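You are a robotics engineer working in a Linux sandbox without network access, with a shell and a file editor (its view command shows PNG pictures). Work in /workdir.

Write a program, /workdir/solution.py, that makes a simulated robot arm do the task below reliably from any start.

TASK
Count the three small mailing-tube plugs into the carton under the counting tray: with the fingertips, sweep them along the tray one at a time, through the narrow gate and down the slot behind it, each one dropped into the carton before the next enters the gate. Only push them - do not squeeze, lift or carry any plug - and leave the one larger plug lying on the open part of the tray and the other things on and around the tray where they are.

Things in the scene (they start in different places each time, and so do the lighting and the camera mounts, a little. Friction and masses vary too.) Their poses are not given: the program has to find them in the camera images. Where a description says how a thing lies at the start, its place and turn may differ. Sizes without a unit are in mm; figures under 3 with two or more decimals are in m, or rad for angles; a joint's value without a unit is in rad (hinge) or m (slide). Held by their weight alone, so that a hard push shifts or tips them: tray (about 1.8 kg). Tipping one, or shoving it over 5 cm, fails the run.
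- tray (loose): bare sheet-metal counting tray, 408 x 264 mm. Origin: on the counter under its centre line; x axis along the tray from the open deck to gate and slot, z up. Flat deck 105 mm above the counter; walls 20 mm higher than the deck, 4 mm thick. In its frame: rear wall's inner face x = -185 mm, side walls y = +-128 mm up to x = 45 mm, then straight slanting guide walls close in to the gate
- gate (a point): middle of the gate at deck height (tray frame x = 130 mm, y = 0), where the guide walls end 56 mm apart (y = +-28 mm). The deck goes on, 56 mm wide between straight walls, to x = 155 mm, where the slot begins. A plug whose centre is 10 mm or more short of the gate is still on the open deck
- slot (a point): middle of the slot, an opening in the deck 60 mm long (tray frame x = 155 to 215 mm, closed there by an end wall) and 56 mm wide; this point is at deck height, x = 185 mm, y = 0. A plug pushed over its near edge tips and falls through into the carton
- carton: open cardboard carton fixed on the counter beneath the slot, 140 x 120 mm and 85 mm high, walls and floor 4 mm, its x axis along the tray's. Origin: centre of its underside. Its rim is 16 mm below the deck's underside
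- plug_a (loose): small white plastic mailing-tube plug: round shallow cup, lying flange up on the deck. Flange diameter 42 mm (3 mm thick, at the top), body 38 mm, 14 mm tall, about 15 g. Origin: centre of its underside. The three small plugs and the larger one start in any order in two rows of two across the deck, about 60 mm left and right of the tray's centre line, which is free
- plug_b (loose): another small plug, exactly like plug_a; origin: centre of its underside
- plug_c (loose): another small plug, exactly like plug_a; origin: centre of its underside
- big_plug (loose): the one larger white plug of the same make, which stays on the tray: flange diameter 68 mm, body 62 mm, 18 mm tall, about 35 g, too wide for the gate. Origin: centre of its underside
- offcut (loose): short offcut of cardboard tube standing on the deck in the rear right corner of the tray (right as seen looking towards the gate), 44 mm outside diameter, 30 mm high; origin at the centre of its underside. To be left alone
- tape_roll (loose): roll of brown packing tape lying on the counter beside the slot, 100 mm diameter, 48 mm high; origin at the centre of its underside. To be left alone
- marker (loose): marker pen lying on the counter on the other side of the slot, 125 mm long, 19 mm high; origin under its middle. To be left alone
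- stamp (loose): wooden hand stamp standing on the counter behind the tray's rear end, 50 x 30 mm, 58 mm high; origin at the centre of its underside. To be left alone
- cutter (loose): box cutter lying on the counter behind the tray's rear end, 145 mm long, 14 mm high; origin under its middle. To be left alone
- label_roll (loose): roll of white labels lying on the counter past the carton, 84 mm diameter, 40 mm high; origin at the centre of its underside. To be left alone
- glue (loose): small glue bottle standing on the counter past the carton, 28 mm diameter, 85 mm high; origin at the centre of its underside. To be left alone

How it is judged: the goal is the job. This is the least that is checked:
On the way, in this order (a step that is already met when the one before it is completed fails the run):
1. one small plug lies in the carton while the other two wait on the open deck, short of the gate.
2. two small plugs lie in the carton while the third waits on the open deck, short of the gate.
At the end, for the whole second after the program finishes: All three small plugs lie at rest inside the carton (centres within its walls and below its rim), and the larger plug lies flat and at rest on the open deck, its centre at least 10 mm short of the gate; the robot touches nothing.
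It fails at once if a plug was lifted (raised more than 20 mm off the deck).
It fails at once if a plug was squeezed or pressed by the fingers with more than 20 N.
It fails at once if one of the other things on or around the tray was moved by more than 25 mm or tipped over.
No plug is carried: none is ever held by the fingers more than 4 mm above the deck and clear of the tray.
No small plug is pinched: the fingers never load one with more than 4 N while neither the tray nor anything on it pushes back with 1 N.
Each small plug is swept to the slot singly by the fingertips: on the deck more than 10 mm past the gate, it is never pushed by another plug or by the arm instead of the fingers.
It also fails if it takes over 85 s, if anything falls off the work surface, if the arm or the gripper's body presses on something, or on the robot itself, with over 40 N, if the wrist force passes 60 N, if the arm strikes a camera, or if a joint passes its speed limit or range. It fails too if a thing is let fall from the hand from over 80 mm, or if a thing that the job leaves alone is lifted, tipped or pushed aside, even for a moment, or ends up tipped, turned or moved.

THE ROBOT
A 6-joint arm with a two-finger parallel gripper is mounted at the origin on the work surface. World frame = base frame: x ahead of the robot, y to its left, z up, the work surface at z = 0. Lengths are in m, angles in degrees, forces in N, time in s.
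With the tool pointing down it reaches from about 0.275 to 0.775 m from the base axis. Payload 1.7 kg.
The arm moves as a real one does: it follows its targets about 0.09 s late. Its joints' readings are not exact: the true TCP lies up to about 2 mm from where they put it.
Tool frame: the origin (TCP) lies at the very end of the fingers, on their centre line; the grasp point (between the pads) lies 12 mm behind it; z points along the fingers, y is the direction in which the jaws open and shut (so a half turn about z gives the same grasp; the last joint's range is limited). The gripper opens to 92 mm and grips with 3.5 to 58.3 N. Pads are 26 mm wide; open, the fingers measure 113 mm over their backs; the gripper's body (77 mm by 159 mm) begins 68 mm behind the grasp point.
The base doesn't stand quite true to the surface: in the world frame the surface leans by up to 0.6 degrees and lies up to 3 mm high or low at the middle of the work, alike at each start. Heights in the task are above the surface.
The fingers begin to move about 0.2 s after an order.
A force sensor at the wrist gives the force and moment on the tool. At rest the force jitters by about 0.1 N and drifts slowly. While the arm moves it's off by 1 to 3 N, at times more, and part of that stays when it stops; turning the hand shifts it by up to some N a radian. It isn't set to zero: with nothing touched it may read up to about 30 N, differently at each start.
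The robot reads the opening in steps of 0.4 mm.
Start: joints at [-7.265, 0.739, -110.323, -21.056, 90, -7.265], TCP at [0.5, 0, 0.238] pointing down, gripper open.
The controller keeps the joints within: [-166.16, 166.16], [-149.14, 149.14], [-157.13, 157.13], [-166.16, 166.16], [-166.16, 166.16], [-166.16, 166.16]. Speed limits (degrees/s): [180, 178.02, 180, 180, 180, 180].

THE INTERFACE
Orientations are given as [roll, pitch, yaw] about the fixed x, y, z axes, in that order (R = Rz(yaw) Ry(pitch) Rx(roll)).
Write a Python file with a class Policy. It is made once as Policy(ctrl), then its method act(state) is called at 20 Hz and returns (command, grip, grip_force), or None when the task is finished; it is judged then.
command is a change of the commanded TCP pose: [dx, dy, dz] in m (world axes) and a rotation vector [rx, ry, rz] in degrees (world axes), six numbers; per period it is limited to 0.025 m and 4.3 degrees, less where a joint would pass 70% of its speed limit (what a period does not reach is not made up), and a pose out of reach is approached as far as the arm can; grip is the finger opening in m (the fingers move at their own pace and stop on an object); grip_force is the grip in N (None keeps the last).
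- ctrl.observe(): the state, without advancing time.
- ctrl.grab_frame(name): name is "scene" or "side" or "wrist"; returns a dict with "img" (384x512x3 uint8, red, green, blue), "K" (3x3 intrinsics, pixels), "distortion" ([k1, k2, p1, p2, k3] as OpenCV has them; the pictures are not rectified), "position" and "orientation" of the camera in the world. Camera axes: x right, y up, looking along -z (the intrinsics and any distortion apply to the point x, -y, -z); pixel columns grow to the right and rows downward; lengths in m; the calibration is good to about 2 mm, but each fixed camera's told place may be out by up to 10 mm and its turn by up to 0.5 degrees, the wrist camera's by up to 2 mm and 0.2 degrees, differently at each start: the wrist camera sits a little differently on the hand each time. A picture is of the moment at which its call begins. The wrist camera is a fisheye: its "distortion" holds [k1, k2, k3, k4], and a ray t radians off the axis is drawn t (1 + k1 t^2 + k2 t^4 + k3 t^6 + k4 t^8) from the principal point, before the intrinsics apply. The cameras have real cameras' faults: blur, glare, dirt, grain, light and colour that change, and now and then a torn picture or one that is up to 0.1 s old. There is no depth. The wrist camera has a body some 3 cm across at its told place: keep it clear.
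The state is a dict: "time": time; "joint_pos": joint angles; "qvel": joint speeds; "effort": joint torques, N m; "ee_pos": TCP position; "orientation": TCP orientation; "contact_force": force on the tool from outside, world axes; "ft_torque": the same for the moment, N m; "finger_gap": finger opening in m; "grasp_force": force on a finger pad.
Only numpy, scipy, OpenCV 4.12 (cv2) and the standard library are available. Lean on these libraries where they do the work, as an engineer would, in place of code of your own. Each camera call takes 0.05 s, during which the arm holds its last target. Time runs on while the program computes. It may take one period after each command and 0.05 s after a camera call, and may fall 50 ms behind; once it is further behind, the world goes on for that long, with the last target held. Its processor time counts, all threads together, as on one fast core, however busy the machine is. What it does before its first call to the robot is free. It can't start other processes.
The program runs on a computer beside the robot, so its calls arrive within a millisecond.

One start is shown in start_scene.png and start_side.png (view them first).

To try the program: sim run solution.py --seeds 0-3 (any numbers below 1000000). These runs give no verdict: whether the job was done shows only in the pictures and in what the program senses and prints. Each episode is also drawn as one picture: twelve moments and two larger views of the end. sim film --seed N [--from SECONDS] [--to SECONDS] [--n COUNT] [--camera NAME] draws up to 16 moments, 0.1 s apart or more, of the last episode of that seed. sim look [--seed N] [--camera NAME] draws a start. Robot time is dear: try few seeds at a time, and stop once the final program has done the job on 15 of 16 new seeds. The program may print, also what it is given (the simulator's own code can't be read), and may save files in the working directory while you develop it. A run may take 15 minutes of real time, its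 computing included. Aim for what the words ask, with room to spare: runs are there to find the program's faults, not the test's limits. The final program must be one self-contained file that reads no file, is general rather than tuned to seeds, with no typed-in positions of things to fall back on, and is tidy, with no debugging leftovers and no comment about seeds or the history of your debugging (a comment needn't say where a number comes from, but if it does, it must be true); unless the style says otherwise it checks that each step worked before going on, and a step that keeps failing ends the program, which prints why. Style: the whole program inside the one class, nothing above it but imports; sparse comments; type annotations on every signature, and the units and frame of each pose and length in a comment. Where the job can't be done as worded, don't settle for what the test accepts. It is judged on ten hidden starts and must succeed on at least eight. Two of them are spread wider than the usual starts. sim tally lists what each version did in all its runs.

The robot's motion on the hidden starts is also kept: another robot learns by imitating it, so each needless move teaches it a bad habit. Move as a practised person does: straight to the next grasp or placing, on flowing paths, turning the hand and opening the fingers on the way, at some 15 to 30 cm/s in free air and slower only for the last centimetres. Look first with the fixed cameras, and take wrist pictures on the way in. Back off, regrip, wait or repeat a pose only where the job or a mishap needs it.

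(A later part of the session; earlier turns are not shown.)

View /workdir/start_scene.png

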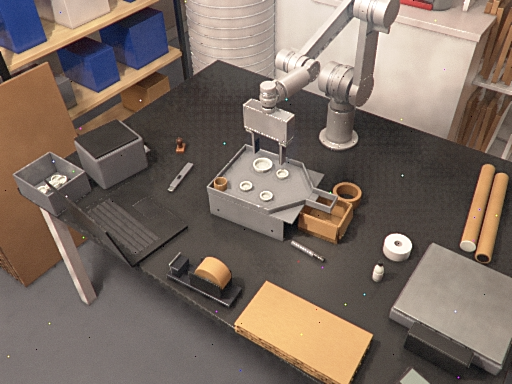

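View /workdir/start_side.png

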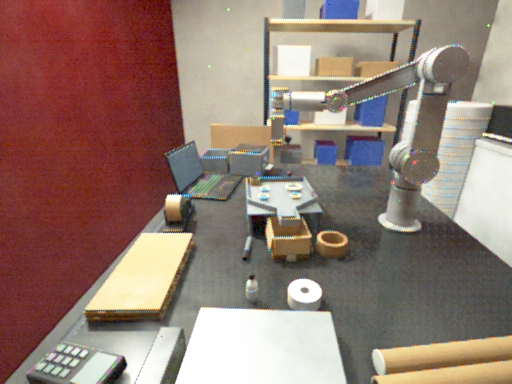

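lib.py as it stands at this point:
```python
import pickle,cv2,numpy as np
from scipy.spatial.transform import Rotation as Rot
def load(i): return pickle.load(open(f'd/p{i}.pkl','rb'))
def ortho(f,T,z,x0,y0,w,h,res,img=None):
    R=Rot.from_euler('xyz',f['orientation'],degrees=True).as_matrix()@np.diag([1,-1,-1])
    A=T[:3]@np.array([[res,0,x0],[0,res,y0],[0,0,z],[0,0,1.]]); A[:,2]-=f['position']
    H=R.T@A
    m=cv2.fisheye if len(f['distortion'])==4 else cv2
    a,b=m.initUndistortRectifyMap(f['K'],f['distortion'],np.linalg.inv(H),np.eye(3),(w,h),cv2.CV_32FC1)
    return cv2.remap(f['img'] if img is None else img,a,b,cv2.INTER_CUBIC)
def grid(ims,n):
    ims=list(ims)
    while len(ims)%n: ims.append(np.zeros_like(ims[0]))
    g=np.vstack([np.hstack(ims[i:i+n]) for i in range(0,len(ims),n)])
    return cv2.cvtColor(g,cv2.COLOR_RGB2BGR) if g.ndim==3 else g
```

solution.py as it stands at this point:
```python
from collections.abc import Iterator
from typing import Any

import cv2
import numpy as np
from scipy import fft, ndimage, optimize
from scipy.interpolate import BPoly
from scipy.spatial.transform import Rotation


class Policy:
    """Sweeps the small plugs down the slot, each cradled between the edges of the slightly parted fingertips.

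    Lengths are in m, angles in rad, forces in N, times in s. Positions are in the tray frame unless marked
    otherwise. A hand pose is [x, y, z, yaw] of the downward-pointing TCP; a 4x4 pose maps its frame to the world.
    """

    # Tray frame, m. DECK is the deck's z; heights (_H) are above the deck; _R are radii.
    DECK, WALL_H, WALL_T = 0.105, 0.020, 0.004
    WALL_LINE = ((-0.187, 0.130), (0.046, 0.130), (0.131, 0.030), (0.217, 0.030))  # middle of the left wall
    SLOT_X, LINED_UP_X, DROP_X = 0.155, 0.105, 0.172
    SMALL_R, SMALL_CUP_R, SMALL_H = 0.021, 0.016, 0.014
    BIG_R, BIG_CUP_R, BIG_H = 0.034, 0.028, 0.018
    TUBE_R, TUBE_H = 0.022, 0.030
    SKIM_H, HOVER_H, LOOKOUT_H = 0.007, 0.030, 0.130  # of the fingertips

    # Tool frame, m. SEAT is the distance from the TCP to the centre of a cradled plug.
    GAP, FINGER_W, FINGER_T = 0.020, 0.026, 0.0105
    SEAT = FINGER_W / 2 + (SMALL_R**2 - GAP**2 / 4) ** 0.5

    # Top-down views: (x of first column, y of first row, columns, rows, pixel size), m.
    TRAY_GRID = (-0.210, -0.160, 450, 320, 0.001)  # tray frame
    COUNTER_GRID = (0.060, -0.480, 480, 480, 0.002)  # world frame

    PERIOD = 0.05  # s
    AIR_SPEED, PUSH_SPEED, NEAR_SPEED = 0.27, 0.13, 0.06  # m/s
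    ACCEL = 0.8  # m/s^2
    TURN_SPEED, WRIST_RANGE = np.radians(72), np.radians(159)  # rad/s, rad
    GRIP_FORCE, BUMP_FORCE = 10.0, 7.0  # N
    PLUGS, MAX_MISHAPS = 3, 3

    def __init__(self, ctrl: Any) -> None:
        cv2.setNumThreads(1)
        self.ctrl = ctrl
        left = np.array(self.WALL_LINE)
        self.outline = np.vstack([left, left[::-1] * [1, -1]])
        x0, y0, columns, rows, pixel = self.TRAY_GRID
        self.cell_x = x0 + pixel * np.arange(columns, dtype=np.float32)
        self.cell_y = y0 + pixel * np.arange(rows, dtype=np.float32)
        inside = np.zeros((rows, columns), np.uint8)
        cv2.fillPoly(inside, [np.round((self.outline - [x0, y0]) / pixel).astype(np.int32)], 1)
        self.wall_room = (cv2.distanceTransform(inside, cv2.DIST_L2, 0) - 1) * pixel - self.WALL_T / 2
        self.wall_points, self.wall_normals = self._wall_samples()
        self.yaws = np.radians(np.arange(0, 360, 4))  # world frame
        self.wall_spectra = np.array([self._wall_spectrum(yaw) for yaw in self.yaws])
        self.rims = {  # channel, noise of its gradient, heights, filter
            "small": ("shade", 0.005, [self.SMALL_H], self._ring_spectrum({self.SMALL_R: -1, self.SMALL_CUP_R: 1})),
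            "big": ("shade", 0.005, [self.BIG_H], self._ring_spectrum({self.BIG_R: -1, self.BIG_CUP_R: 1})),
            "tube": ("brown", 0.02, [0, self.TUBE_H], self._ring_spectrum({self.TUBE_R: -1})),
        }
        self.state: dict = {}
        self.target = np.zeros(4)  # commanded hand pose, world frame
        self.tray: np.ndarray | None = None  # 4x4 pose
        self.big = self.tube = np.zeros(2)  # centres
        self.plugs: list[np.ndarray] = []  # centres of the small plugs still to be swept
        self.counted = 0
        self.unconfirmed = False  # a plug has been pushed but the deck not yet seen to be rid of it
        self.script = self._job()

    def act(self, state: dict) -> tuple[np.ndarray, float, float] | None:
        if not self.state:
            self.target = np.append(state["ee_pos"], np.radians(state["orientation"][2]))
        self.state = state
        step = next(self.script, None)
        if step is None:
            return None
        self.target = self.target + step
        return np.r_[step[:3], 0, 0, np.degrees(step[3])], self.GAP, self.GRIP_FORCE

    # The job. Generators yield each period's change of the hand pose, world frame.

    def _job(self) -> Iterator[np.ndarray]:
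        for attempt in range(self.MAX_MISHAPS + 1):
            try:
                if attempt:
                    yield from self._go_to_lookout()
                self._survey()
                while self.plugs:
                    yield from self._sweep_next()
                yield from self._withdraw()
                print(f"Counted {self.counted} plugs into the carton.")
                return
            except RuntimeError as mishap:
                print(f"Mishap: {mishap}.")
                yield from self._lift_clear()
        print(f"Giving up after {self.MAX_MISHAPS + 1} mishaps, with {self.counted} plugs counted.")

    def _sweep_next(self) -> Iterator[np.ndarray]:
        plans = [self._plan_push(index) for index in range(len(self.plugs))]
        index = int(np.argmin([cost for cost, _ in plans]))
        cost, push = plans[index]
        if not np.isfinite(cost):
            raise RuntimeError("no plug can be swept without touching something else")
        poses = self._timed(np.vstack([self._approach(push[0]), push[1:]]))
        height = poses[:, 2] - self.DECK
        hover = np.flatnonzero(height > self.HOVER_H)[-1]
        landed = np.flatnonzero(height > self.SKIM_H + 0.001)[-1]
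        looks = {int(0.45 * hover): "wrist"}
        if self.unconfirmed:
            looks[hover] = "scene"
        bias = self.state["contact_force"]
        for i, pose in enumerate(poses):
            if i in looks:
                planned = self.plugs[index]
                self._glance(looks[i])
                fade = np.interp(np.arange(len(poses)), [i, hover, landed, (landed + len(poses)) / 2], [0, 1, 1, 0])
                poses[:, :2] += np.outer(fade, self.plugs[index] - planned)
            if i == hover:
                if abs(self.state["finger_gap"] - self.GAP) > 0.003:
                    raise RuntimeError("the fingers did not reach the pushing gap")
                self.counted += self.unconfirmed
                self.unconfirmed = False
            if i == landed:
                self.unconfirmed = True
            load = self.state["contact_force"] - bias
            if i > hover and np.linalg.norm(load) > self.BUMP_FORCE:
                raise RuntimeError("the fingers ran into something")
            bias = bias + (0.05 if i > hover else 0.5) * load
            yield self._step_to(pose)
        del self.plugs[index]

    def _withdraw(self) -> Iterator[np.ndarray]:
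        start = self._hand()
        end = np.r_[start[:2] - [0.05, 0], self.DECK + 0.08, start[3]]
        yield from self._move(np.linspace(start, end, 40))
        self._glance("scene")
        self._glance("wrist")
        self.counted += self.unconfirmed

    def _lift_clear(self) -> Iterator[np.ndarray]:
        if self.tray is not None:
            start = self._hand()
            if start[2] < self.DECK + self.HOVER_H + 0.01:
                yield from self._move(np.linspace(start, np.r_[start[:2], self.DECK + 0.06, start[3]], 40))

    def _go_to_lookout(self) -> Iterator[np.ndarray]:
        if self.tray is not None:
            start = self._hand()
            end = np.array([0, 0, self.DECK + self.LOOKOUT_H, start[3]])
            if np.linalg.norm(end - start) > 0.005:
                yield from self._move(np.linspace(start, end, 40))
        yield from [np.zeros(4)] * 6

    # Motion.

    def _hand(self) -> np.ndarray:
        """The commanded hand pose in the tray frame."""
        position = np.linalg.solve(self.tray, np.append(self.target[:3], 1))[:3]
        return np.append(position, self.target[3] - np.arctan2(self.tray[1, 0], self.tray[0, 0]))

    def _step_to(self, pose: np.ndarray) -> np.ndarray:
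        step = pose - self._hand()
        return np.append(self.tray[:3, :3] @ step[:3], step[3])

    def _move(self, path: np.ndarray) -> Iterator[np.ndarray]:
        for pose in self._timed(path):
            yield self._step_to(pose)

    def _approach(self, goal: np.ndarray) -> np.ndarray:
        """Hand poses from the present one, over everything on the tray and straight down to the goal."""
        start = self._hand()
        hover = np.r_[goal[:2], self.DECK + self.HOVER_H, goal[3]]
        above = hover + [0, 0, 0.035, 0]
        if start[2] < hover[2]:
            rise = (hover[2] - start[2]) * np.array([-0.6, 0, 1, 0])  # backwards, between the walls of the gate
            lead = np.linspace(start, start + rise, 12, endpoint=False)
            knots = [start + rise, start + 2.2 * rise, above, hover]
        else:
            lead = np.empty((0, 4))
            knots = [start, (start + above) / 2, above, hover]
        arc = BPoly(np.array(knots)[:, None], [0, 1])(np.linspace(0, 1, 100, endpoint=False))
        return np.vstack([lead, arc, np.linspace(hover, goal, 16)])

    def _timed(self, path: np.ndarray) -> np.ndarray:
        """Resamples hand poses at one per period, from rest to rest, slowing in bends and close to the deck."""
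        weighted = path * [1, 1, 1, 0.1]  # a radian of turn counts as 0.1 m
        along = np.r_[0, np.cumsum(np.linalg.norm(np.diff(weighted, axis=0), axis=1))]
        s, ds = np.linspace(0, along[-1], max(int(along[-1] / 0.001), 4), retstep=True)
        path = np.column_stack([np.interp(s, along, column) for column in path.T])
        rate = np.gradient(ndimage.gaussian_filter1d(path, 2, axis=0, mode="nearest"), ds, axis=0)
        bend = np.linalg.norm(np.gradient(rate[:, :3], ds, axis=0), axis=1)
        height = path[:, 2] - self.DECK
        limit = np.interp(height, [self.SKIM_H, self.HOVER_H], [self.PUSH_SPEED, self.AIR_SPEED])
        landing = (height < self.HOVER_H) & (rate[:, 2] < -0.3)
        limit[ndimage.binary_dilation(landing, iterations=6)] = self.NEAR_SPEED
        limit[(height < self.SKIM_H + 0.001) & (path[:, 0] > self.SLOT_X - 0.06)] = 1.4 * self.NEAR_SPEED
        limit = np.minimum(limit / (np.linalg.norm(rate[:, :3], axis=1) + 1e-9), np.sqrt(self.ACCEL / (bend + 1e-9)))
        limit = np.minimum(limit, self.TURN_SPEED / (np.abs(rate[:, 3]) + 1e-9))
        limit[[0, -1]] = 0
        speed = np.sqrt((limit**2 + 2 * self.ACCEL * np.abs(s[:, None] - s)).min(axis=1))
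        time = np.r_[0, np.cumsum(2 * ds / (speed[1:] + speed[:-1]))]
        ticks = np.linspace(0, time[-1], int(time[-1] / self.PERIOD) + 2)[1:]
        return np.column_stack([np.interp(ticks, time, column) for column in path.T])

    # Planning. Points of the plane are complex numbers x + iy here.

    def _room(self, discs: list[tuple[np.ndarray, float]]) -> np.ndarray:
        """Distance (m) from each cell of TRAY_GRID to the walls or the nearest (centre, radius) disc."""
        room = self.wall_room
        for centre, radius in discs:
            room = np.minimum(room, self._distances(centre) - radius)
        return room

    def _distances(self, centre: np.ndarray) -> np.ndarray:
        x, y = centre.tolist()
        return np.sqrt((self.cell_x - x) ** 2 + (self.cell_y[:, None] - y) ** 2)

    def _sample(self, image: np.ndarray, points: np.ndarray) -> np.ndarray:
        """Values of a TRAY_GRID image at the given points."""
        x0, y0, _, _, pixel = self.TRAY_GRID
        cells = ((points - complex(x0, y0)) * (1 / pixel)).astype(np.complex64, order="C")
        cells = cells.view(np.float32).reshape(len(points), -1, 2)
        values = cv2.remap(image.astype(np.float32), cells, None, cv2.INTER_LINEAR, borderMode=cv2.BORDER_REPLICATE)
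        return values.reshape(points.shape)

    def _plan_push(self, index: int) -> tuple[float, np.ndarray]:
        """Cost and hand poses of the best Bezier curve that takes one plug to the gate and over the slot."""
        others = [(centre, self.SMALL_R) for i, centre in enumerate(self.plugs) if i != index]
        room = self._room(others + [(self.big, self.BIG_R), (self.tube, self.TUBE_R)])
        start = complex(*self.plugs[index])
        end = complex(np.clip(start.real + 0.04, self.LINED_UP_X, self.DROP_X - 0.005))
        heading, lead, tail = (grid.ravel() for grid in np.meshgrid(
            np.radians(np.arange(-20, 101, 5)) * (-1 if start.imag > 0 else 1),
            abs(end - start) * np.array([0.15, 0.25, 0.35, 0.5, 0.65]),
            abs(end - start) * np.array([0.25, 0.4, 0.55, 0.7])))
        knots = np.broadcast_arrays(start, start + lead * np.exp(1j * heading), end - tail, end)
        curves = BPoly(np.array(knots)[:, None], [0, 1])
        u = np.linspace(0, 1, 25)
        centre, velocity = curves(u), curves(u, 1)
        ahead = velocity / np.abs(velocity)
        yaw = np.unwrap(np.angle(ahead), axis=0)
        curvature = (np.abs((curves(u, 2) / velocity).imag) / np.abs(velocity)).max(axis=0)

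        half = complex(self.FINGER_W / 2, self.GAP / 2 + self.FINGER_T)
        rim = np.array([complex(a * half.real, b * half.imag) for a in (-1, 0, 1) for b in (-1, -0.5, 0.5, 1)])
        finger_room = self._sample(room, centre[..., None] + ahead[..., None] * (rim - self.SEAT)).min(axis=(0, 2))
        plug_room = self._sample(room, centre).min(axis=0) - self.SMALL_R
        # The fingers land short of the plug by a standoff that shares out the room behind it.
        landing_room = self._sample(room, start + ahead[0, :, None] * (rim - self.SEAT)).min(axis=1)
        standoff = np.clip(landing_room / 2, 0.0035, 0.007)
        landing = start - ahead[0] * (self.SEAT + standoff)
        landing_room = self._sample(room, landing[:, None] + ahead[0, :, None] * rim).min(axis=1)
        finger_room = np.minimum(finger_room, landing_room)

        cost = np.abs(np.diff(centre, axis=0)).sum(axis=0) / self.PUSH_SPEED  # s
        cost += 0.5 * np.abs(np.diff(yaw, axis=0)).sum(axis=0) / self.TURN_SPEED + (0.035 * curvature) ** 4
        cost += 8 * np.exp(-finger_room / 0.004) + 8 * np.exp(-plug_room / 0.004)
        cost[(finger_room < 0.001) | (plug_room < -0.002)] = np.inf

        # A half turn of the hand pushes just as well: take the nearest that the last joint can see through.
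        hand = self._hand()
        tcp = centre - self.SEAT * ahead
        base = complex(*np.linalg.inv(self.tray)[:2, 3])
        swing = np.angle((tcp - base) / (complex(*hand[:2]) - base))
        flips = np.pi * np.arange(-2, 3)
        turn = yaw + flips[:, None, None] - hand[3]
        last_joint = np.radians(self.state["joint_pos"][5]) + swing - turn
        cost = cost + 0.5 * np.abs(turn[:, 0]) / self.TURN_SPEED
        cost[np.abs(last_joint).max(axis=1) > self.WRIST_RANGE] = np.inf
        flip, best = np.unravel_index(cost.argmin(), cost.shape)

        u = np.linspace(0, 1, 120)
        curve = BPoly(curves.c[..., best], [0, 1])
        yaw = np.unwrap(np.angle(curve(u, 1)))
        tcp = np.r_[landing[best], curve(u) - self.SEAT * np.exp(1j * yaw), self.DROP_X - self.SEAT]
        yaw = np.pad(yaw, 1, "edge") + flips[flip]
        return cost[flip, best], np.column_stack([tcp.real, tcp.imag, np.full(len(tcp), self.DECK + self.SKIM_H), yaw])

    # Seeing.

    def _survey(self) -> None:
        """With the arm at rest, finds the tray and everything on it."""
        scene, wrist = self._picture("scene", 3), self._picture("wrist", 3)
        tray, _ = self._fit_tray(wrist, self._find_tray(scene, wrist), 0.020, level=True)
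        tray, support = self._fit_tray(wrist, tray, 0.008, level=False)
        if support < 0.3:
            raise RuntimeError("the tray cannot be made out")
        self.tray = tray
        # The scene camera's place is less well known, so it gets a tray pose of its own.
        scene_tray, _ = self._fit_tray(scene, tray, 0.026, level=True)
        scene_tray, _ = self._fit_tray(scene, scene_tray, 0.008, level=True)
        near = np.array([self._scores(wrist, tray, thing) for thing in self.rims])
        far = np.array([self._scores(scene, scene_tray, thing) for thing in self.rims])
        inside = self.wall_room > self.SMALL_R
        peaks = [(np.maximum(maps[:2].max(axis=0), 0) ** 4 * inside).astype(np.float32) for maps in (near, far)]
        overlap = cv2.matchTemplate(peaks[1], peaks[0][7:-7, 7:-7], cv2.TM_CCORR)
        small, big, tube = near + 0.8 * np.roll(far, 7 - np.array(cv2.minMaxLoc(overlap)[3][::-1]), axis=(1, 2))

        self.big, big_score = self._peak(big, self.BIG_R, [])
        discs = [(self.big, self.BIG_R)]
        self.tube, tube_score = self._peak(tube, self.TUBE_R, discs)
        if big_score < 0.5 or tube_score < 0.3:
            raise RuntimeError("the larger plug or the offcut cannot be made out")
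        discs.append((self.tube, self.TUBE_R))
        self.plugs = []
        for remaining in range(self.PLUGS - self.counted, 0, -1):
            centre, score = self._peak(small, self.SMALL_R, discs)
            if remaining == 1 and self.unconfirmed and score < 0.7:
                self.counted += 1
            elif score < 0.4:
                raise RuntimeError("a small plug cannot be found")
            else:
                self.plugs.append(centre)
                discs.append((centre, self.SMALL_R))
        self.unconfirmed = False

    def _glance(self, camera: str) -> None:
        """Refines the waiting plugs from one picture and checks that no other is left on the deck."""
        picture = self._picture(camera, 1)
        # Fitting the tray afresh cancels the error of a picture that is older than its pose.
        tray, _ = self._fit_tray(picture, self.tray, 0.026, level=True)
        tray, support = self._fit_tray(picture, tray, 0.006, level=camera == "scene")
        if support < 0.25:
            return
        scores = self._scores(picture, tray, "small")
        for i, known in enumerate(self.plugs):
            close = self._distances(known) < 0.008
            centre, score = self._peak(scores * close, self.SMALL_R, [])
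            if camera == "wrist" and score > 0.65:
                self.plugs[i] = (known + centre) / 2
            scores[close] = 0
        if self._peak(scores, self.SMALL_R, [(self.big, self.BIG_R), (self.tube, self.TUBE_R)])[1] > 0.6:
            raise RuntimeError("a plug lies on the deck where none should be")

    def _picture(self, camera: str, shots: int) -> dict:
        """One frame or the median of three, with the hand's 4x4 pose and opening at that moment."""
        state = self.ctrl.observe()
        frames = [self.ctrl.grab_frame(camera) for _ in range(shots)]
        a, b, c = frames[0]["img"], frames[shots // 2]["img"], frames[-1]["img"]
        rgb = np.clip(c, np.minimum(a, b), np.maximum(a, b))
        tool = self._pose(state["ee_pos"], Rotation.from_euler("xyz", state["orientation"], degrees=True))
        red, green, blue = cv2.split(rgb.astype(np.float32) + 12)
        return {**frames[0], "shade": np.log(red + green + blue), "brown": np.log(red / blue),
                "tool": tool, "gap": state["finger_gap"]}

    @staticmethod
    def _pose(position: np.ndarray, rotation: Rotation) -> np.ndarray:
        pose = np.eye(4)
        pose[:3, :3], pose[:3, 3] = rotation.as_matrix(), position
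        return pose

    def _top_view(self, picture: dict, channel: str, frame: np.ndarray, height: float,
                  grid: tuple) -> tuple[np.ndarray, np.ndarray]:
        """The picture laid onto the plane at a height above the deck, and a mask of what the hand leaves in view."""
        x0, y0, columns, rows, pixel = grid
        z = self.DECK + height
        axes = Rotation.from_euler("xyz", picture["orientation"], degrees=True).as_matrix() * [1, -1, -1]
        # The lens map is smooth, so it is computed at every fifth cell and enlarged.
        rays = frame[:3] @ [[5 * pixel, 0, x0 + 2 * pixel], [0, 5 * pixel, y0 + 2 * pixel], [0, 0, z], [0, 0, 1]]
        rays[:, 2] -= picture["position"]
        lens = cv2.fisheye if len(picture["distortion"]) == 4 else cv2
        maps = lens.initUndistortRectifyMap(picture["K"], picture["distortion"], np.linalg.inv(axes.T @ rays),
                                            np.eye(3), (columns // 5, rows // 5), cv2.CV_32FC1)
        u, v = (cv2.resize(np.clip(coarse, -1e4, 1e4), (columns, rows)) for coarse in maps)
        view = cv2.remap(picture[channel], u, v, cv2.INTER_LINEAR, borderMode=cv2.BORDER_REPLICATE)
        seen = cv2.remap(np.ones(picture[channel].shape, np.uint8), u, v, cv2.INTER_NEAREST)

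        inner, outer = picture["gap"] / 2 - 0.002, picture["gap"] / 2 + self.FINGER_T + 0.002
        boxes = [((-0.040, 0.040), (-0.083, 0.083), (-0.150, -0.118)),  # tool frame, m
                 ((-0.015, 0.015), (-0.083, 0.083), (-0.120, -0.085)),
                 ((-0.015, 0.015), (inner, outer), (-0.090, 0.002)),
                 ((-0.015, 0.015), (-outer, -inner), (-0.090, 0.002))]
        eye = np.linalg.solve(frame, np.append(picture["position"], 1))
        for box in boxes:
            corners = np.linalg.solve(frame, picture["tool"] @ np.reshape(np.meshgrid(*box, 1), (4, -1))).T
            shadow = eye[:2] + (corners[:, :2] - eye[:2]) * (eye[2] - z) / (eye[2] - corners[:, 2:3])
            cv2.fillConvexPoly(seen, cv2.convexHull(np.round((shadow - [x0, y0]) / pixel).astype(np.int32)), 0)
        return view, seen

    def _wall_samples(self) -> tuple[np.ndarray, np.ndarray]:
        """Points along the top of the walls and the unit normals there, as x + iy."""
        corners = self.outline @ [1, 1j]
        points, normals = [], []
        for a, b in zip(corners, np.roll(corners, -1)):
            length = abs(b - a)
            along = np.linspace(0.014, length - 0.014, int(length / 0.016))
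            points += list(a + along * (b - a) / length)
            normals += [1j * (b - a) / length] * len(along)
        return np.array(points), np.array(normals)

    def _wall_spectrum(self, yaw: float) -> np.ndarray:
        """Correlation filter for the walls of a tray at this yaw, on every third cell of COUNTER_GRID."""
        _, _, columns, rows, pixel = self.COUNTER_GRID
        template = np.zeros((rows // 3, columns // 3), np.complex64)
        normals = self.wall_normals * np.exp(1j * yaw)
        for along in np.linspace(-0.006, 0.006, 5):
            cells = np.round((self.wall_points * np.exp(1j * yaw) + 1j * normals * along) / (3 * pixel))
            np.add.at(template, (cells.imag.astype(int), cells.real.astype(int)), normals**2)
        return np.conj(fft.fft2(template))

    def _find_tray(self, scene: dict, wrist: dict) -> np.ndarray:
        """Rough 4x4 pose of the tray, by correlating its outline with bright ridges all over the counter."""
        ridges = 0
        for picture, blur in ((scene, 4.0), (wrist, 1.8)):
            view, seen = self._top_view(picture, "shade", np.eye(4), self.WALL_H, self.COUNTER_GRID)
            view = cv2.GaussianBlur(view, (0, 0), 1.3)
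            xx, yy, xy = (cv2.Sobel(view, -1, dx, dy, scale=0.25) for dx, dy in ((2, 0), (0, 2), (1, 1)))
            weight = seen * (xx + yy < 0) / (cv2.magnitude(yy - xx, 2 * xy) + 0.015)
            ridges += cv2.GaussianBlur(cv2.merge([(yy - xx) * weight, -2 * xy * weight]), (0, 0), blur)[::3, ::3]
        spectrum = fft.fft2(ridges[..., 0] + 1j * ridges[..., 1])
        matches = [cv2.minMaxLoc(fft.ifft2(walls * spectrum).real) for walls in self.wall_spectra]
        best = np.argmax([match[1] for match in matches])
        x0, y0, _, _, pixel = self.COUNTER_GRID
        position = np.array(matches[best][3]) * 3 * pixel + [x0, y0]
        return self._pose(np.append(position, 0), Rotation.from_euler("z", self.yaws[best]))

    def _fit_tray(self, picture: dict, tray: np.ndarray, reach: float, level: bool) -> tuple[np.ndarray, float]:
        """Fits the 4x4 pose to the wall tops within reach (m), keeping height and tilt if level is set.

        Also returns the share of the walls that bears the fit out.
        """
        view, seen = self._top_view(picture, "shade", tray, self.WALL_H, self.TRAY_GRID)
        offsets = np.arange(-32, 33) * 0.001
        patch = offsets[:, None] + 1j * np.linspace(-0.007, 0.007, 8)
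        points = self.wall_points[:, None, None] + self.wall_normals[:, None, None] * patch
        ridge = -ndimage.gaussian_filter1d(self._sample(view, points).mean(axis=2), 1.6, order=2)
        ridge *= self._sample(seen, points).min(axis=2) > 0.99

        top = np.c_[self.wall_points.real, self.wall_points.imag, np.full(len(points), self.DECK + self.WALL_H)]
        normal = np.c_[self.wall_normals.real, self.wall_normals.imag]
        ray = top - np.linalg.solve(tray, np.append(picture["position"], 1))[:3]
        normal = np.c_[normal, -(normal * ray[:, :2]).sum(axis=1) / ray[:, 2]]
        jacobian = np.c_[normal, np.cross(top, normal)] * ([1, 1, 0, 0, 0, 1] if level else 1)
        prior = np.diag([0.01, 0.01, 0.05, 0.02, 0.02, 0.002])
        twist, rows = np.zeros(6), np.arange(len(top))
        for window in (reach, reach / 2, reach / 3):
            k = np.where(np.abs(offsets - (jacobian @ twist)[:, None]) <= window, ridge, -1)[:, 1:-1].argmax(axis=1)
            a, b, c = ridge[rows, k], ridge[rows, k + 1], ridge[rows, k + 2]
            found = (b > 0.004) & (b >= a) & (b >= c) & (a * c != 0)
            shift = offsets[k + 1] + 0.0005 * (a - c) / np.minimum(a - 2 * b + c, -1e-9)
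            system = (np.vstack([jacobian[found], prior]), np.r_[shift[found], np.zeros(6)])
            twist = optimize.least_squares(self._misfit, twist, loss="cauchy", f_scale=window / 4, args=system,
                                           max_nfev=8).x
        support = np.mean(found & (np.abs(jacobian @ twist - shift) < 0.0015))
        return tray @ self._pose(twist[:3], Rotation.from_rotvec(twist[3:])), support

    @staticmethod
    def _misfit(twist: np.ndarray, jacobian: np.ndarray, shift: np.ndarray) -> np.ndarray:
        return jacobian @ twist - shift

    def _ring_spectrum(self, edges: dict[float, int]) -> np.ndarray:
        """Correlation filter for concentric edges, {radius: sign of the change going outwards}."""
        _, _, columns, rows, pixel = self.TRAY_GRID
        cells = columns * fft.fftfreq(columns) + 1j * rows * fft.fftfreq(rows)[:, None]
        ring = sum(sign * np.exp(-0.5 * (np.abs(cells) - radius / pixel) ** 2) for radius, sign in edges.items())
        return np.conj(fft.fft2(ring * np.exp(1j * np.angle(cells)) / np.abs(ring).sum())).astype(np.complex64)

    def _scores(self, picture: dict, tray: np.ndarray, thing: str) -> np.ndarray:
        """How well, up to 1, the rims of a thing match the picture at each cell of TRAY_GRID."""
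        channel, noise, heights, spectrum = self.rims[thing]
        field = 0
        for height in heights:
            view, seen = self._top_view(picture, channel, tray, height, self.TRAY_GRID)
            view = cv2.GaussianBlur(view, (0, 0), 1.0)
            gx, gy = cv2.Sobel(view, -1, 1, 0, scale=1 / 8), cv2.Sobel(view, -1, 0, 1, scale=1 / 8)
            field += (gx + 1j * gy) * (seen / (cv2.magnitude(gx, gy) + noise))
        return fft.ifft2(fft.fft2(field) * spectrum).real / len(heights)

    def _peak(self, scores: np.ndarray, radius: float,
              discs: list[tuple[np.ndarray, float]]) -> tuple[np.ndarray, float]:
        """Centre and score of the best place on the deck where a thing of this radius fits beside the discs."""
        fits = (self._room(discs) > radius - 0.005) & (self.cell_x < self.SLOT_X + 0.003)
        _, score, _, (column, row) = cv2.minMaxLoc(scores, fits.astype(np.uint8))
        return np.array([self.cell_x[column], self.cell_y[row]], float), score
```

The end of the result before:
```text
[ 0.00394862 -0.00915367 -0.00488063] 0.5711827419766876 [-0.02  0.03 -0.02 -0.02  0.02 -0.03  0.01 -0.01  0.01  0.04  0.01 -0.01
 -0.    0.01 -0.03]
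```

```bash
cd /workdir; python3 - <<'E'
s=open('solution.py').read()
def rep(a,b):
    global s
    assert s.count(a)==1,(a,s.count(a)); s=s.replace(a,b)
rep('''    # Tray frame, m. DECK''','''    # The counter is z = a x + b y + c in the world frame (m), as calibrated by touching the tray's deck.
    COUNTER = (0.00395, -0.00915, -0.00488)

    # Tray frame, m. DECK''')
rep("0.007, 0.030, 0.130","0.0065, 0.030, 0.130")
a=s.index("        tray, _ = self._fit_tray(wrist, self._find_tray"); b=s.index("        near = np.array(")
s=s[:a]+'''        # Each camera gets a tray pose of its own, which takes up the error in its mount. The wrist's is the truer.
        rough = self._find_tray(scene, wrist)
        scene_tray, scene_support = self._fit_tray(scene, rough)
        tray, support = self._fit_tray(wrist, rough)
        if support < 0.4:
            if scene_support > 0.4:
                self.tray = scene_tray
            raise RuntimeError("the wrist camera cannot make out the tray")
        self.tray = self._on_counter(tray[:2, 3], np.arctan2(tray[1, 0], tray[0, 0]))
'''+s[b:]
rep('''        tray, _ = self._fit_tray(picture, self.tray, 0.026, level=True)
        tray, support = self._fit_tray(picture, tray, 0.006, level=camera == "scene")
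        if support < 0.25:
            return
''','''        tray, support = self._fit_tray(picture, self.tray)
        if support < 0.3:
            return False
''')
rep('''    def _glance(self, camera: str) -> None:
        """Refines the waiting plugs from one picture and checks that no other is left on the deck."""''','''    def _glance(self, camera: str) -> bool:
        """Refines the waiting plugs and checks that no other is on the deck; False if the picture is of no use."""''')
rep('''[1] > 0.6:
            raise RuntimeError("a plug lies on the deck where none should be")
''','''[1] > 0.5:
            raise RuntimeError("a plug lies on the deck where none should be")
        return True

    def _confirm_drop(self, deck_seen: bool) -> None:
        if self.unconfirmed:
            if not deck_seen:
                raise RuntimeError("no picture shows whether the last plug dropped")
            self.counted += 1
            self.unconfirmed = False
''')
rep('''        bias = self.state["contact_force"]
''','''        deck_seen = False
        bias = self.state["contact_force"]
''')
rep("                self._glance(looks[i])","                deck_seen |= self._glance(looks[i])")
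rep('''                self.counted += self.unconfirmed
                self.unconfirmed = False
            if i == landed''','''                self._confirm_drop(deck_seen)
            if i == landed''')
rep('''        self._glance("scene")
        self._glance("wrist")
        self.counted += self.unconfirmed
''','''        self._confirm_drop(self._glance("scene") | self._glance("wrist"))
''')
rep("start[:2] - [0.05, 0], self.DECK + 0.08","start[:2] - [0.06, 0], self.DECK + 0.10")
rep("(0.05 if i > hover else 0.5)","(0.1 if i > hover else 0.5)")
rep('''        position = np.array(matches[best][3]) * 3 * pixel + [x0, y0]
        return self._pose(np.append(position, 0), Rotation.from_euler("z", self.yaws[best]))
''','''        return self._on_counter(np.array(matches[best][3]) * 3 * pixel + [x0, y0], self.yaws[best])
''')
rep('''    def _top_view(''','''    def _on_counter(self, place: np.ndarray, yaw: float) -> np.ndarray:
        """4x4 pose of a thing standing on the counter at this x, y and yaw of the world frame."""
        a, b, c = self.COUNTER
        rotation = Rotation.from_rotvec([b, -a, 0]) * Rotation.from_euler("z", yaw)
        return self._pose(np.append(place, place @ [a, b] + c), rotation)

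    def _top_view(''')
rep('''    def _fit_tray(self, picture: dict, tray: np.ndarray, reach: float, level: bool) -> tuple[np.ndarray, float]:
        """Fits the 4x4 pose to the wall tops within reach (m), keeping height and tilt if level is set.

        Also returns the share of the walls that bears the fit out.
        """
''','''    def _fit_tray(self, picture: dict, guess: np.ndarray) -> tuple[np.ndarray, float]:
        """The tray's 4x4 pose as this picture has it, and the share of the walls that bears it out."""
        tray, _ = self._align_walls(picture, guess, 0.026, free_height=False)
        return self._align_walls(picture, tray, 0.008, free_height=picture["camera"] == "wrist")

    def _align_walls(self, picture: dict, tray: np.ndarray, reach: float,
                     free_height: bool) -> tuple[np.ndarray, float]:
        """Slides and turns the tray's outline onto the bright wall tops that lie within reach (m) of it."""
''')
rep('''        jacobian = np.c_[normal, np.cross(top, normal)] * ([1, 1, 0, 0, 0, 1] if level else 1)
        prior = np.diag([0.01, 0.01, 0.05, 0.02, 0.02, 0.002])
        twist, rows = np.zeros(6), np.arange(len(top))
''','''        jacobian = np.c_[normal * [1, 1, free_height], np.cross(top, normal)[:, 2]]
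        prior = np.diag([0.01, 0.01, 0.05, 0.002])
        twist, rows = np.zeros(4), np.arange(len(top))  # change of x, y, z and yaw
''')
rep("np.r_[shift[found], np.zeros(6)]","np.r_[shift[found], np.zeros(4)]")
rep("Rotation.from_rotvec(twist[3:])",'Rotation.from_euler("z", twist[3])')
rep('''"tool": tool, "gap"''','''"camera": camera, "tool": tool, "gap"''')
open('solution.py','w').write(s)
E
cat > t4.py <<'E'
from lib import *; from solution import Policy; import glob
np.set_printoptions(precision=1,suppress=True,linewidth=200)
class C:
    def observe(s): return s.st
    def grab_frame(s,n): s.k+=1; return s.f[n][s.k%len(s.f[n])]
class Q(Policy):
    def _peak(s,*a):
        r=super()._peak(*a); s.pk.append(round(r[1],2)); s.last=a; return r
    def _fit_tray(s,*a,**k):
        r=super()._fit_tray(*a,**k); s.sup.append(round(float(r[1]),2)); s.T=r[0]; return r
c=C(); c.k=0; P=Q(c)
for i in range(16):
    p=load(i); c.st=p['s']; c.f=p; P.pk=[];P.sup=[]; P._survey()
    P._peak(*P.last); print(i,P.tray[:3,3]*1e3,'dz %.1f'%((P.T-P.tray)[2,3]*1e3),P.sup,P.pk,(np.array(P.plugs+[P.big,P.tube])*1e3).round().astype(int).tolist())
for fn in sorted(glob.glob('d/r_*.pkl'))[:6]:
    r=pickle.load(open(fn,'rb')); fr=r['frames']; c.st=fr[0][1]; c.f=dict(scene=[f[2] for f in fr[:3]],wrist=[f[2] for f in fr[3:6]]); P._survey(); T0=P.tray; last=-9; o=''
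    for n,st,f in fr[6:]:
        if n!='wrist' or st['time']-last<1: continue
        last=st['time']; c.st=st; c.f={n:[f]}; T,s=P._fit_tray(P._picture('wrist',1),T0)
        d=(np.linalg.inv(T0)@T@[.13,0,0,1]-[.13,0,0,1])[:3]*1e3
        o+=' | z%.0f s%.2f %s'%(st['ee_pos'][2]*1e3-105,s,d)
    print(o)
E
python3 t4.py
```

```text
0 [499.7 -54.1  -2.4] dz 2.3 [0.64, 0.79] [1.54, 0.7, 1.6, 1.55, 1.42, 0.36] [[-83, 55], [-87, -59], [2, 62], [-1, -66], [-158, -68]]
1 [559.2  76.   -3.4] dz 3.2 [1.0, 0.89] [1.31, 0.74, 1.38, 1.34, 1.28, 0.28] [[-2, 62], [-86, -62], [1, -61], [-81, 57], [-158, -92]]
2 [566.2  52.7  -3.1] dz 1.7 [0.74, 0.86] [1.22, 0.56, 1.32, 1.31, 1.28, 0.37] [[0, 58], [11, -59], [-91, 56], [-85, -64], [-154, -95]]
3 [538.2  95.1  -3.6] dz 3.3 [0.66, 0.81] [0.82, 0.8, 1.18, 1.12, 0.99, 0.31] [[-78, -66], [11, -65], [-83, 61], [-2, 63], [-158, -67]]
4 [508.3 100.2  -3.8] dz 1.6 [0.62, 0.77] [1.5, 0.63, 1.48, 1.46, 0.88, 0.32] [[3, -64], [-92, 72], [-2, 62], [-86, -57], [-156, -101]]
5 [539.  114.5  -3.8] dz 0.1 [0.62, 0.89] [1.5, 0.64, 1.43, 1.27, 1.21, 0.31] [[-87, -60], [6, 61], [-79, 64], [12, -58], [-156, -99]]
6 [546.5  -6.9  -2.7] dz 2.5 [0.77, 0.85] [1.31, 0.63, 1.53, 1.52, 1.51, 0.29] [[-88, -65], [13, -59], [2, 70], [-80, 63], [-155, -102]]
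7 [544.1 -42.5  -2.3] dz 3.0 [0.9, 0.89] [1.37, 0.65, 1.53, 1.44, 1.18, 0.33] [[-2, -69], [-92, -56], [-81, 57], [13, 65], [-160, -85]]
8 [ 532.9 -133.9   -1.5] dz 2.6 [0.9, 0.9] [1.03, 0.6, 0.98, 0.89, 0.76, 0.27] [[9, -63], [-85, 63], [0, 60], [-85, -67], [-159, -98]]
9 [537.7 -35.   -2.4] dz 0.9 [0.82, 0.88] [1.02, 0.76, 1.44, 1.43, 1.37, 0.32] [[0, -60], [-83, -59], [6, 58], [-84, 71], [-160, -68]]
10 [572.8 -31.1  -2.3] dz 2.6 [0.84, 0.95] [1.4, 0.79, 1.52, 1.51, 1.41, 0.33] [[-92, -59], [2, -60], [-91, 62], [9, 70], [-153, -65]]
11 [ 522.8 -134.4   -1.6] dz 1.6 [0.86, 0.81] [1.05, 0.74, 1.47, 1.38, 1.32, 0.35] [[2, -70], [-82, -57], [-89, 68], [2, 56], [-158, -73]]
12 [558.5 -71.8  -2. ] dz 3.1 [0.95, 0.9] [1.3, 0.78, 1.43, 1.24, 1.19, 0.33] [[-77, 72], [6, -70], [-90, -64], [0, 70], [-154, -83]]
13 [491.7 161.7  -4.4] dz 3.6 [0.68, 0.75] [1.55, 0.59, 1.59, 1.52, 0.67, 0.34] [[4, -58], [2, 58], [-79, 68], [-91, -68], [-155, -73]]
14 [495.3  75.9  -3.6] dz 2.4 [0.68, 0.75] [1.41, 0.6, 1.47, 1.28, 0.98, 0.31] [[11, -72], [-78, 57], [2, 62], [-80, -61], [-158, -82]]
15 [563.5  45.3  -3.1] dz 2.8 [0.71, 0.88] [1.41, 0.71, 1.37, 1.37, 1.29, 0.34] [[6, 57], [3, -68], [-83, -57], [-85, 70], [-158, -69]]
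 | z113 s0.59 [-0.3 -2.5  4.2] | z49 s0.52 [-1.2 -0.2  3.3] | z46 s0.51 [-1.1 -4.2  2.7] | z79 s0.55 [-1.1 -2.2  3.3]
 | z112 s0.75 [-0.3  1.7  2.1] | z48 s0.44 [-2.3  1.5  2.9] | z55 s0.47 [-2.1  0.4  4. ] | z81 s0.58 [-1.9 -1.7  2.7]
 | z119 s0.89 [-0.2  1.   1.3] | z5 s0.21 [ 0.7 -2.2  3.7] | z5 s0.21 [-0.9 -2.1  3.5] | z41 s0.41 [-1.2 -2.3  3. ] | z5 s0.16 [ -0.2 -19.1 -13.5] | z5 s0.21 [-0.9 -2.2  3.5] | z80 s0.67 [-0.7 -1.3  2.2]
 | z115 s0.74 [0.8 1.1 1.9] | z6 s0.19 [-0.1  0.1  5.6] | z6 s0.10 [ 3.8  6.4 -2.6] | z46 s0.41 [ 0.1 -0.1  4.8] | z6 s0.19 [-0.1  0.1  5.6] | z6 s0.12 [10.7  4.3  3.2] | z78 s0.67 [0.6 1.3 3.4]
 | z115 s0.74 [ 0.1  0.7 -1. ] | z4 s0.18 [-0.4 -1.5  4.7] | z3 s0.19 [-0.1 -1.9  4.2] | z44 s0.44 [-0.8 -1.   1.2] | z4 s0.19 [  0.3   0.1 -10.6] | z3 s0.19 [-0.1 -1.9  4.2] | z78 s0.67 [0.1 0.1 0.3]
 | z116 s0.82 [-0.2  0.4  2.3] | z9 s0.16 [ 7.2 -3.   0.5] | z9 s0.16 [ 5.8 -3.4 -2.7] | z52 s0.42 [-0.8  0.9  2.7] | z10 s0.34 [-0.5  0.7  6.2]
```

```bash
cd /workdir; python3 - <<'E'
s=open('solution.py').read()
a='''            if remaining == 1 and self.unconfirmed and score < 0.7:
                self.counted += 1
            elif score < 0.4:
                raise RuntimeError("a small plug cannot be found")
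            else:
                self.plugs.append(centre)
                discs.append((centre, self.SMALL_R))
'''
b='''            if score > 0.5:
                self.plugs.append(centre)
                discs.append((centre, self.SMALL_R))
            elif remaining == 1 and self.unconfirmed:
                self.counted += 1
            else:
                raise RuntimeError("a small plug cannot be found")
'''
assert a in s; open('solution.py','w').write(s.replace(a,b))
w=open('wrap.txt').read()
w=w.replace("s.ctrl.grab_frame('wrist'); s.ctrl.grab_frame('scene')","[s.ctrl.grab_frame(n) for n in ['scene']*3+['wrist']*3]").replace("len(p['distortion'])","p['camera']")
open('wrap.txt','w').write(w)
E
cat > chk.py <<'E'
from lib import *; from solution import Policy; import sys,re
np.set_printoptions(precision=1,suppress=True,linewidth=220)
class C:
    def observe(s): return s.st
    def grab_frame(s,n): s.k+=1; return s.f[s.k%3][2]
c=C(); c.k=0; P=Policy(c); ims=[]
def pic(fr): c.f=fr; c.st=fr[0][1]; return P._picture(fr[0][0],3)
txt=open(sys.argv[1]).read()
for seed,body in re.findall(r'seed (\d+): ran(.*?\.pkl)',txt,re.S):
    fn=re.search(r'/workdir/d/\S+pkl',body).group(0); r=pickle.load(open(fn,'rb')); L=r['log']; T=L[-1]['tray']; fr=r['frames']
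    t=np.array([l['time'] for l in L]); q=(np.array([l['ee_pos'] for l in L])-T[:3,3])@T[:3,:3]; h=q[:,2]-.105; g=((np.array([l['target'][:3] for l in L])-T[:3,3])@T[:3,:3])[:,2]-.105
    low=(g<.007)&(np.roll(g,3)<.007); F=np.array([l['contact_force'] for l in L]); b=F[0]; ld=[]
    for f,gg in zip(F,g): d=f-b; b=b+(.1 if gg<.03 else .5)*d; ld.append(np.linalg.norm(d)*(gg<.03))
    # least clearance of the fingers (by readings) from walls, big plug and offcut while low
    yaw=np.radians([l['orientation'][2] for l in L])-np.arctan2(T[1,0],T[0,0]); rim=np.array([complex(a*.013,b*.0205) for a in(-1,0,1) for b in(-1,-.5,.5,1)])
    pts=(q[:,0]+1j*q[:,1])[:,None]+np.exp(1j*yaw)[:,None]*rim
    wall=P._sample(P.wall_room,pts)[h<.021].min(); big=(abs(pts-complex(*L[1]['big']))-.034)[h<.019].min(); tube=(abs(pts-complex(*L[1]['tube']))-.022)[h<.031].min()
    res=[]
    for s_,w_ in ((fr[:3],fr[3:6]),(fr[-6:-3],fr[-3:])):
        ps,pw=pic(s_),pic(w_); Ts,_=P._fit_tray(ps,res[0][0] if res else T); Tw,_=P._fit_tray(pw,T)
        res.append((Ts,P._peak(P._scores(ps,Ts,'big')*.5+P._scores(pw,Tw,'big'),.034,[])[0],P._peak(P._scores(ps,res[0][0] if res else Ts,'tube'),.022,[])[0]))
    ev=r['ev']; stray=[e[3] for e,n in zip(ev,ev[1:]+[('fit',)]) if e[0]=='peak' and e[1]>0 and n[0]=='fit']; sup=[e[4] for e in ev if e[0]=='fit']
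    print(seed,'t%.1f h[%.1f %.1f] load %.1f gf %.2f clr wall %.1f big %.1f tube %.1f j6 %.0f'%(t[-1],h[low].min()*1e3,h[low].max()*1e3,max(ld),max(l['grasp_force'] for l in L),wall*1e3,big*1e3,tube*1e3,max(abs(l['joint_pos'][5]) for l in L)),
      'moved tray',(res[1][0]-res[0][0])[:2,3]*1e3,'big',(res[1][1]-res[0][1])*1e3,'tube',(res[1][2]-res[0][2])*1e3,'stray %.2f minsup %.2f'%(max(stray),min(sup)),'maxdt %.2f'%np.diff(t)[1:].max())
    im=np.vstack([ortho(fr[-4][2],T,.119,-.21,-.15,500,300,.001,np.median([f[2]['img'] for f in fr[-6:-3]],0).astype(np.uint8)),ortho(fr[-1][2],T,.119,-.21,-.15,500,300,.001)]); cv2.putText(im,seed,(5,25),0,.9,(255,0,0),2); ims.append(im)
cv2.imwrite('o.png',grid(ims,4))
E
cat solution.py wrap.txt > dev.py; sim run dev.py --seeds 2-9 > b1.log; grep -v -e drawn -e printed b1.log; python3 chk.py b1.log
```

View /workdir/o.png

```text
seed 2: ran (17.35 s, 0.15 s of it while the program computed)
  peaks (forces smoothed over 0.04 s; joint_speed as a share of its limit): {'wrist_N': 1.5, 'joint_speed': 0.49}
    Mishap: a plug lies on the deck where none should be.
    Counted 3 plugs into the carton.
    /workdir/d/r_221180606.pkl t=15.65
seed 3: ran (14.74 s, 0.09 s of it while the program computed)
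  peaks (forces smoothed over 0.04 s; joint_speed as a share of its limit): {'wrist_N': 1.48, 'joint_speed': 0.45}
    Counted 3 plugs into the carton.
    /workdir/d/r_221175178.pkl t=13.04
seed 4: ran (15.73 s, 0.13 s of it while the program computed)
  peaks (forces smoothed over 0.04 s; joint_speed as a share of its limit): {'wrist_N': 1.43, 'joint_speed': 0.51}
    Counted 3 plugs into the carton.
    /workdir/d/r_221174913.pkl t=14.03
seed 5: ran (14.62 s, 0.12 s of it while the program computed)
  peaks (forces smoothed over 0.04 s; joint_speed as a share of its limit): {'wrist_N': 1.47, 'joint_speed': 0.52}
    Counted 3 plugs into the carton.
    /workdir/d/r_221173844.pkl t=12.93
seed 6: ran (15.88 s, 0.08 s of it while the program computed)
  peaks (forces smoothed over 0.04 s; joint_speed as a share of its limit): {'wrist_N': 1.48, 'joint_speed': 0.43}
    Counted 3 plugs into the carton.
    /workdir/d/r_221205732.pkl t=14.18
seed 7: ran (14.85 s, 0.1 s of it while the program computed)
  peaks (forces smoothed over 0.04 s; joint_speed as a share of its limit): {'wrist_N': 1.49, 'joint_speed': 0.44}
    Counted 3 plugs into the carton.
    /workdir/d/r_221205759.pkl t=13.15
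seed 8: ran (14.53 s, 0.08 s of it while the program computed)
  peaks (forces smoothed over 0.04 s; joint_speed as a share of its limit): {'wrist_N': 1.52, 'joint_speed': 0.49}
    Counted 3 plugs into the carton.
    /workdir/d/r_221204954.pkl t=12.83
seed 9: ran (15.98 s, 0.13 s of it while the program computed)
  peaks (forces smoothed over 0.04 s; joint_speed as a share of its limit): {'wrist_N': 1.5, 'joint_speed': 0.49}
    Counted 3 plugs into the carton.
    /workdir/d/r_221211390.pkl t=14.28
8 run
2 t15.7 h[2.5 8.0] load 1.8 gf 0.07 clr wall 4.0 big 18.2 tube 96.9 j6 140 moved tray [-0.2 -0.8] big [ 2. -3.] tube [1. 0.] stray 0.55 minsup 0.38 maxdt 0.42
3 t13.0 h[2.8 9.4] load 1.9 gf 0.04 clr wall 5.2 big 11.3 tube 9.7 j6 141 moved tray [-0.  0.] big [2. 0.] tube [0. 0.] stray 0.39 minsup 0.47 maxdt 0.10
4 t14.0 h[2.6 8.0] load 2.1 gf 0.05 clr wall 5.3 big 17.6 tube 14.3 j6 158 moved tray [ 0.5 -0.2] big [3. 1.] tube [0. 0.] stray 0.31 minsup 0.42 maxdt 0.10
5 t12.9 h[3.3 9.6] load 1.6 gf 0.04 clr wall 5.8 big 13.2 tube 88.1 j6 128 moved tray [0.3 2.2] big [0. 0.] tube [ 0. -1.] stray 0.34 minsup 0.37 maxdt 0.10
6 t14.2 h[2.8 9.2] load 1.7 gf 0.08 clr wall 4.8 big 19.9 tube 7.2 j6 119 moved tray [-0.  0.] big [-22.   0.] tube [0. 0.] stray 0.38 minsup 0.42 maxdt 0.10
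7 t13.2 h[2.9 9.4] load 1.8 gf 0.03 clr wall 5.5 big 8.1 tube 14.2 j6 139 moved tray [ 0.1 -0.1] big [1. 0.] tube [0. 0.] stray 0.28 minsup 0.36 maxdt 0.10
8 t12.8 h[2.6 8.7] load 2.0 gf 0.19 clr wall 5.3 big 13.1 tube 96.1 j6 154 moved tray [-0.2  0.1] big [115. -31.] tube [-2.  1.] stray 0.27 minsup 0.34 maxdt 0.10
9 t14.3 h[1.6 7.8] load 2.0 gf 0.04 clr wall 5.5 big 13.4 tube 8.7 j6 102 moved tray [-0.2  0. ] big [0. 0.] tube [-3. -3.] stray 0.33 minsup 0.44 maxdt 0.10
```

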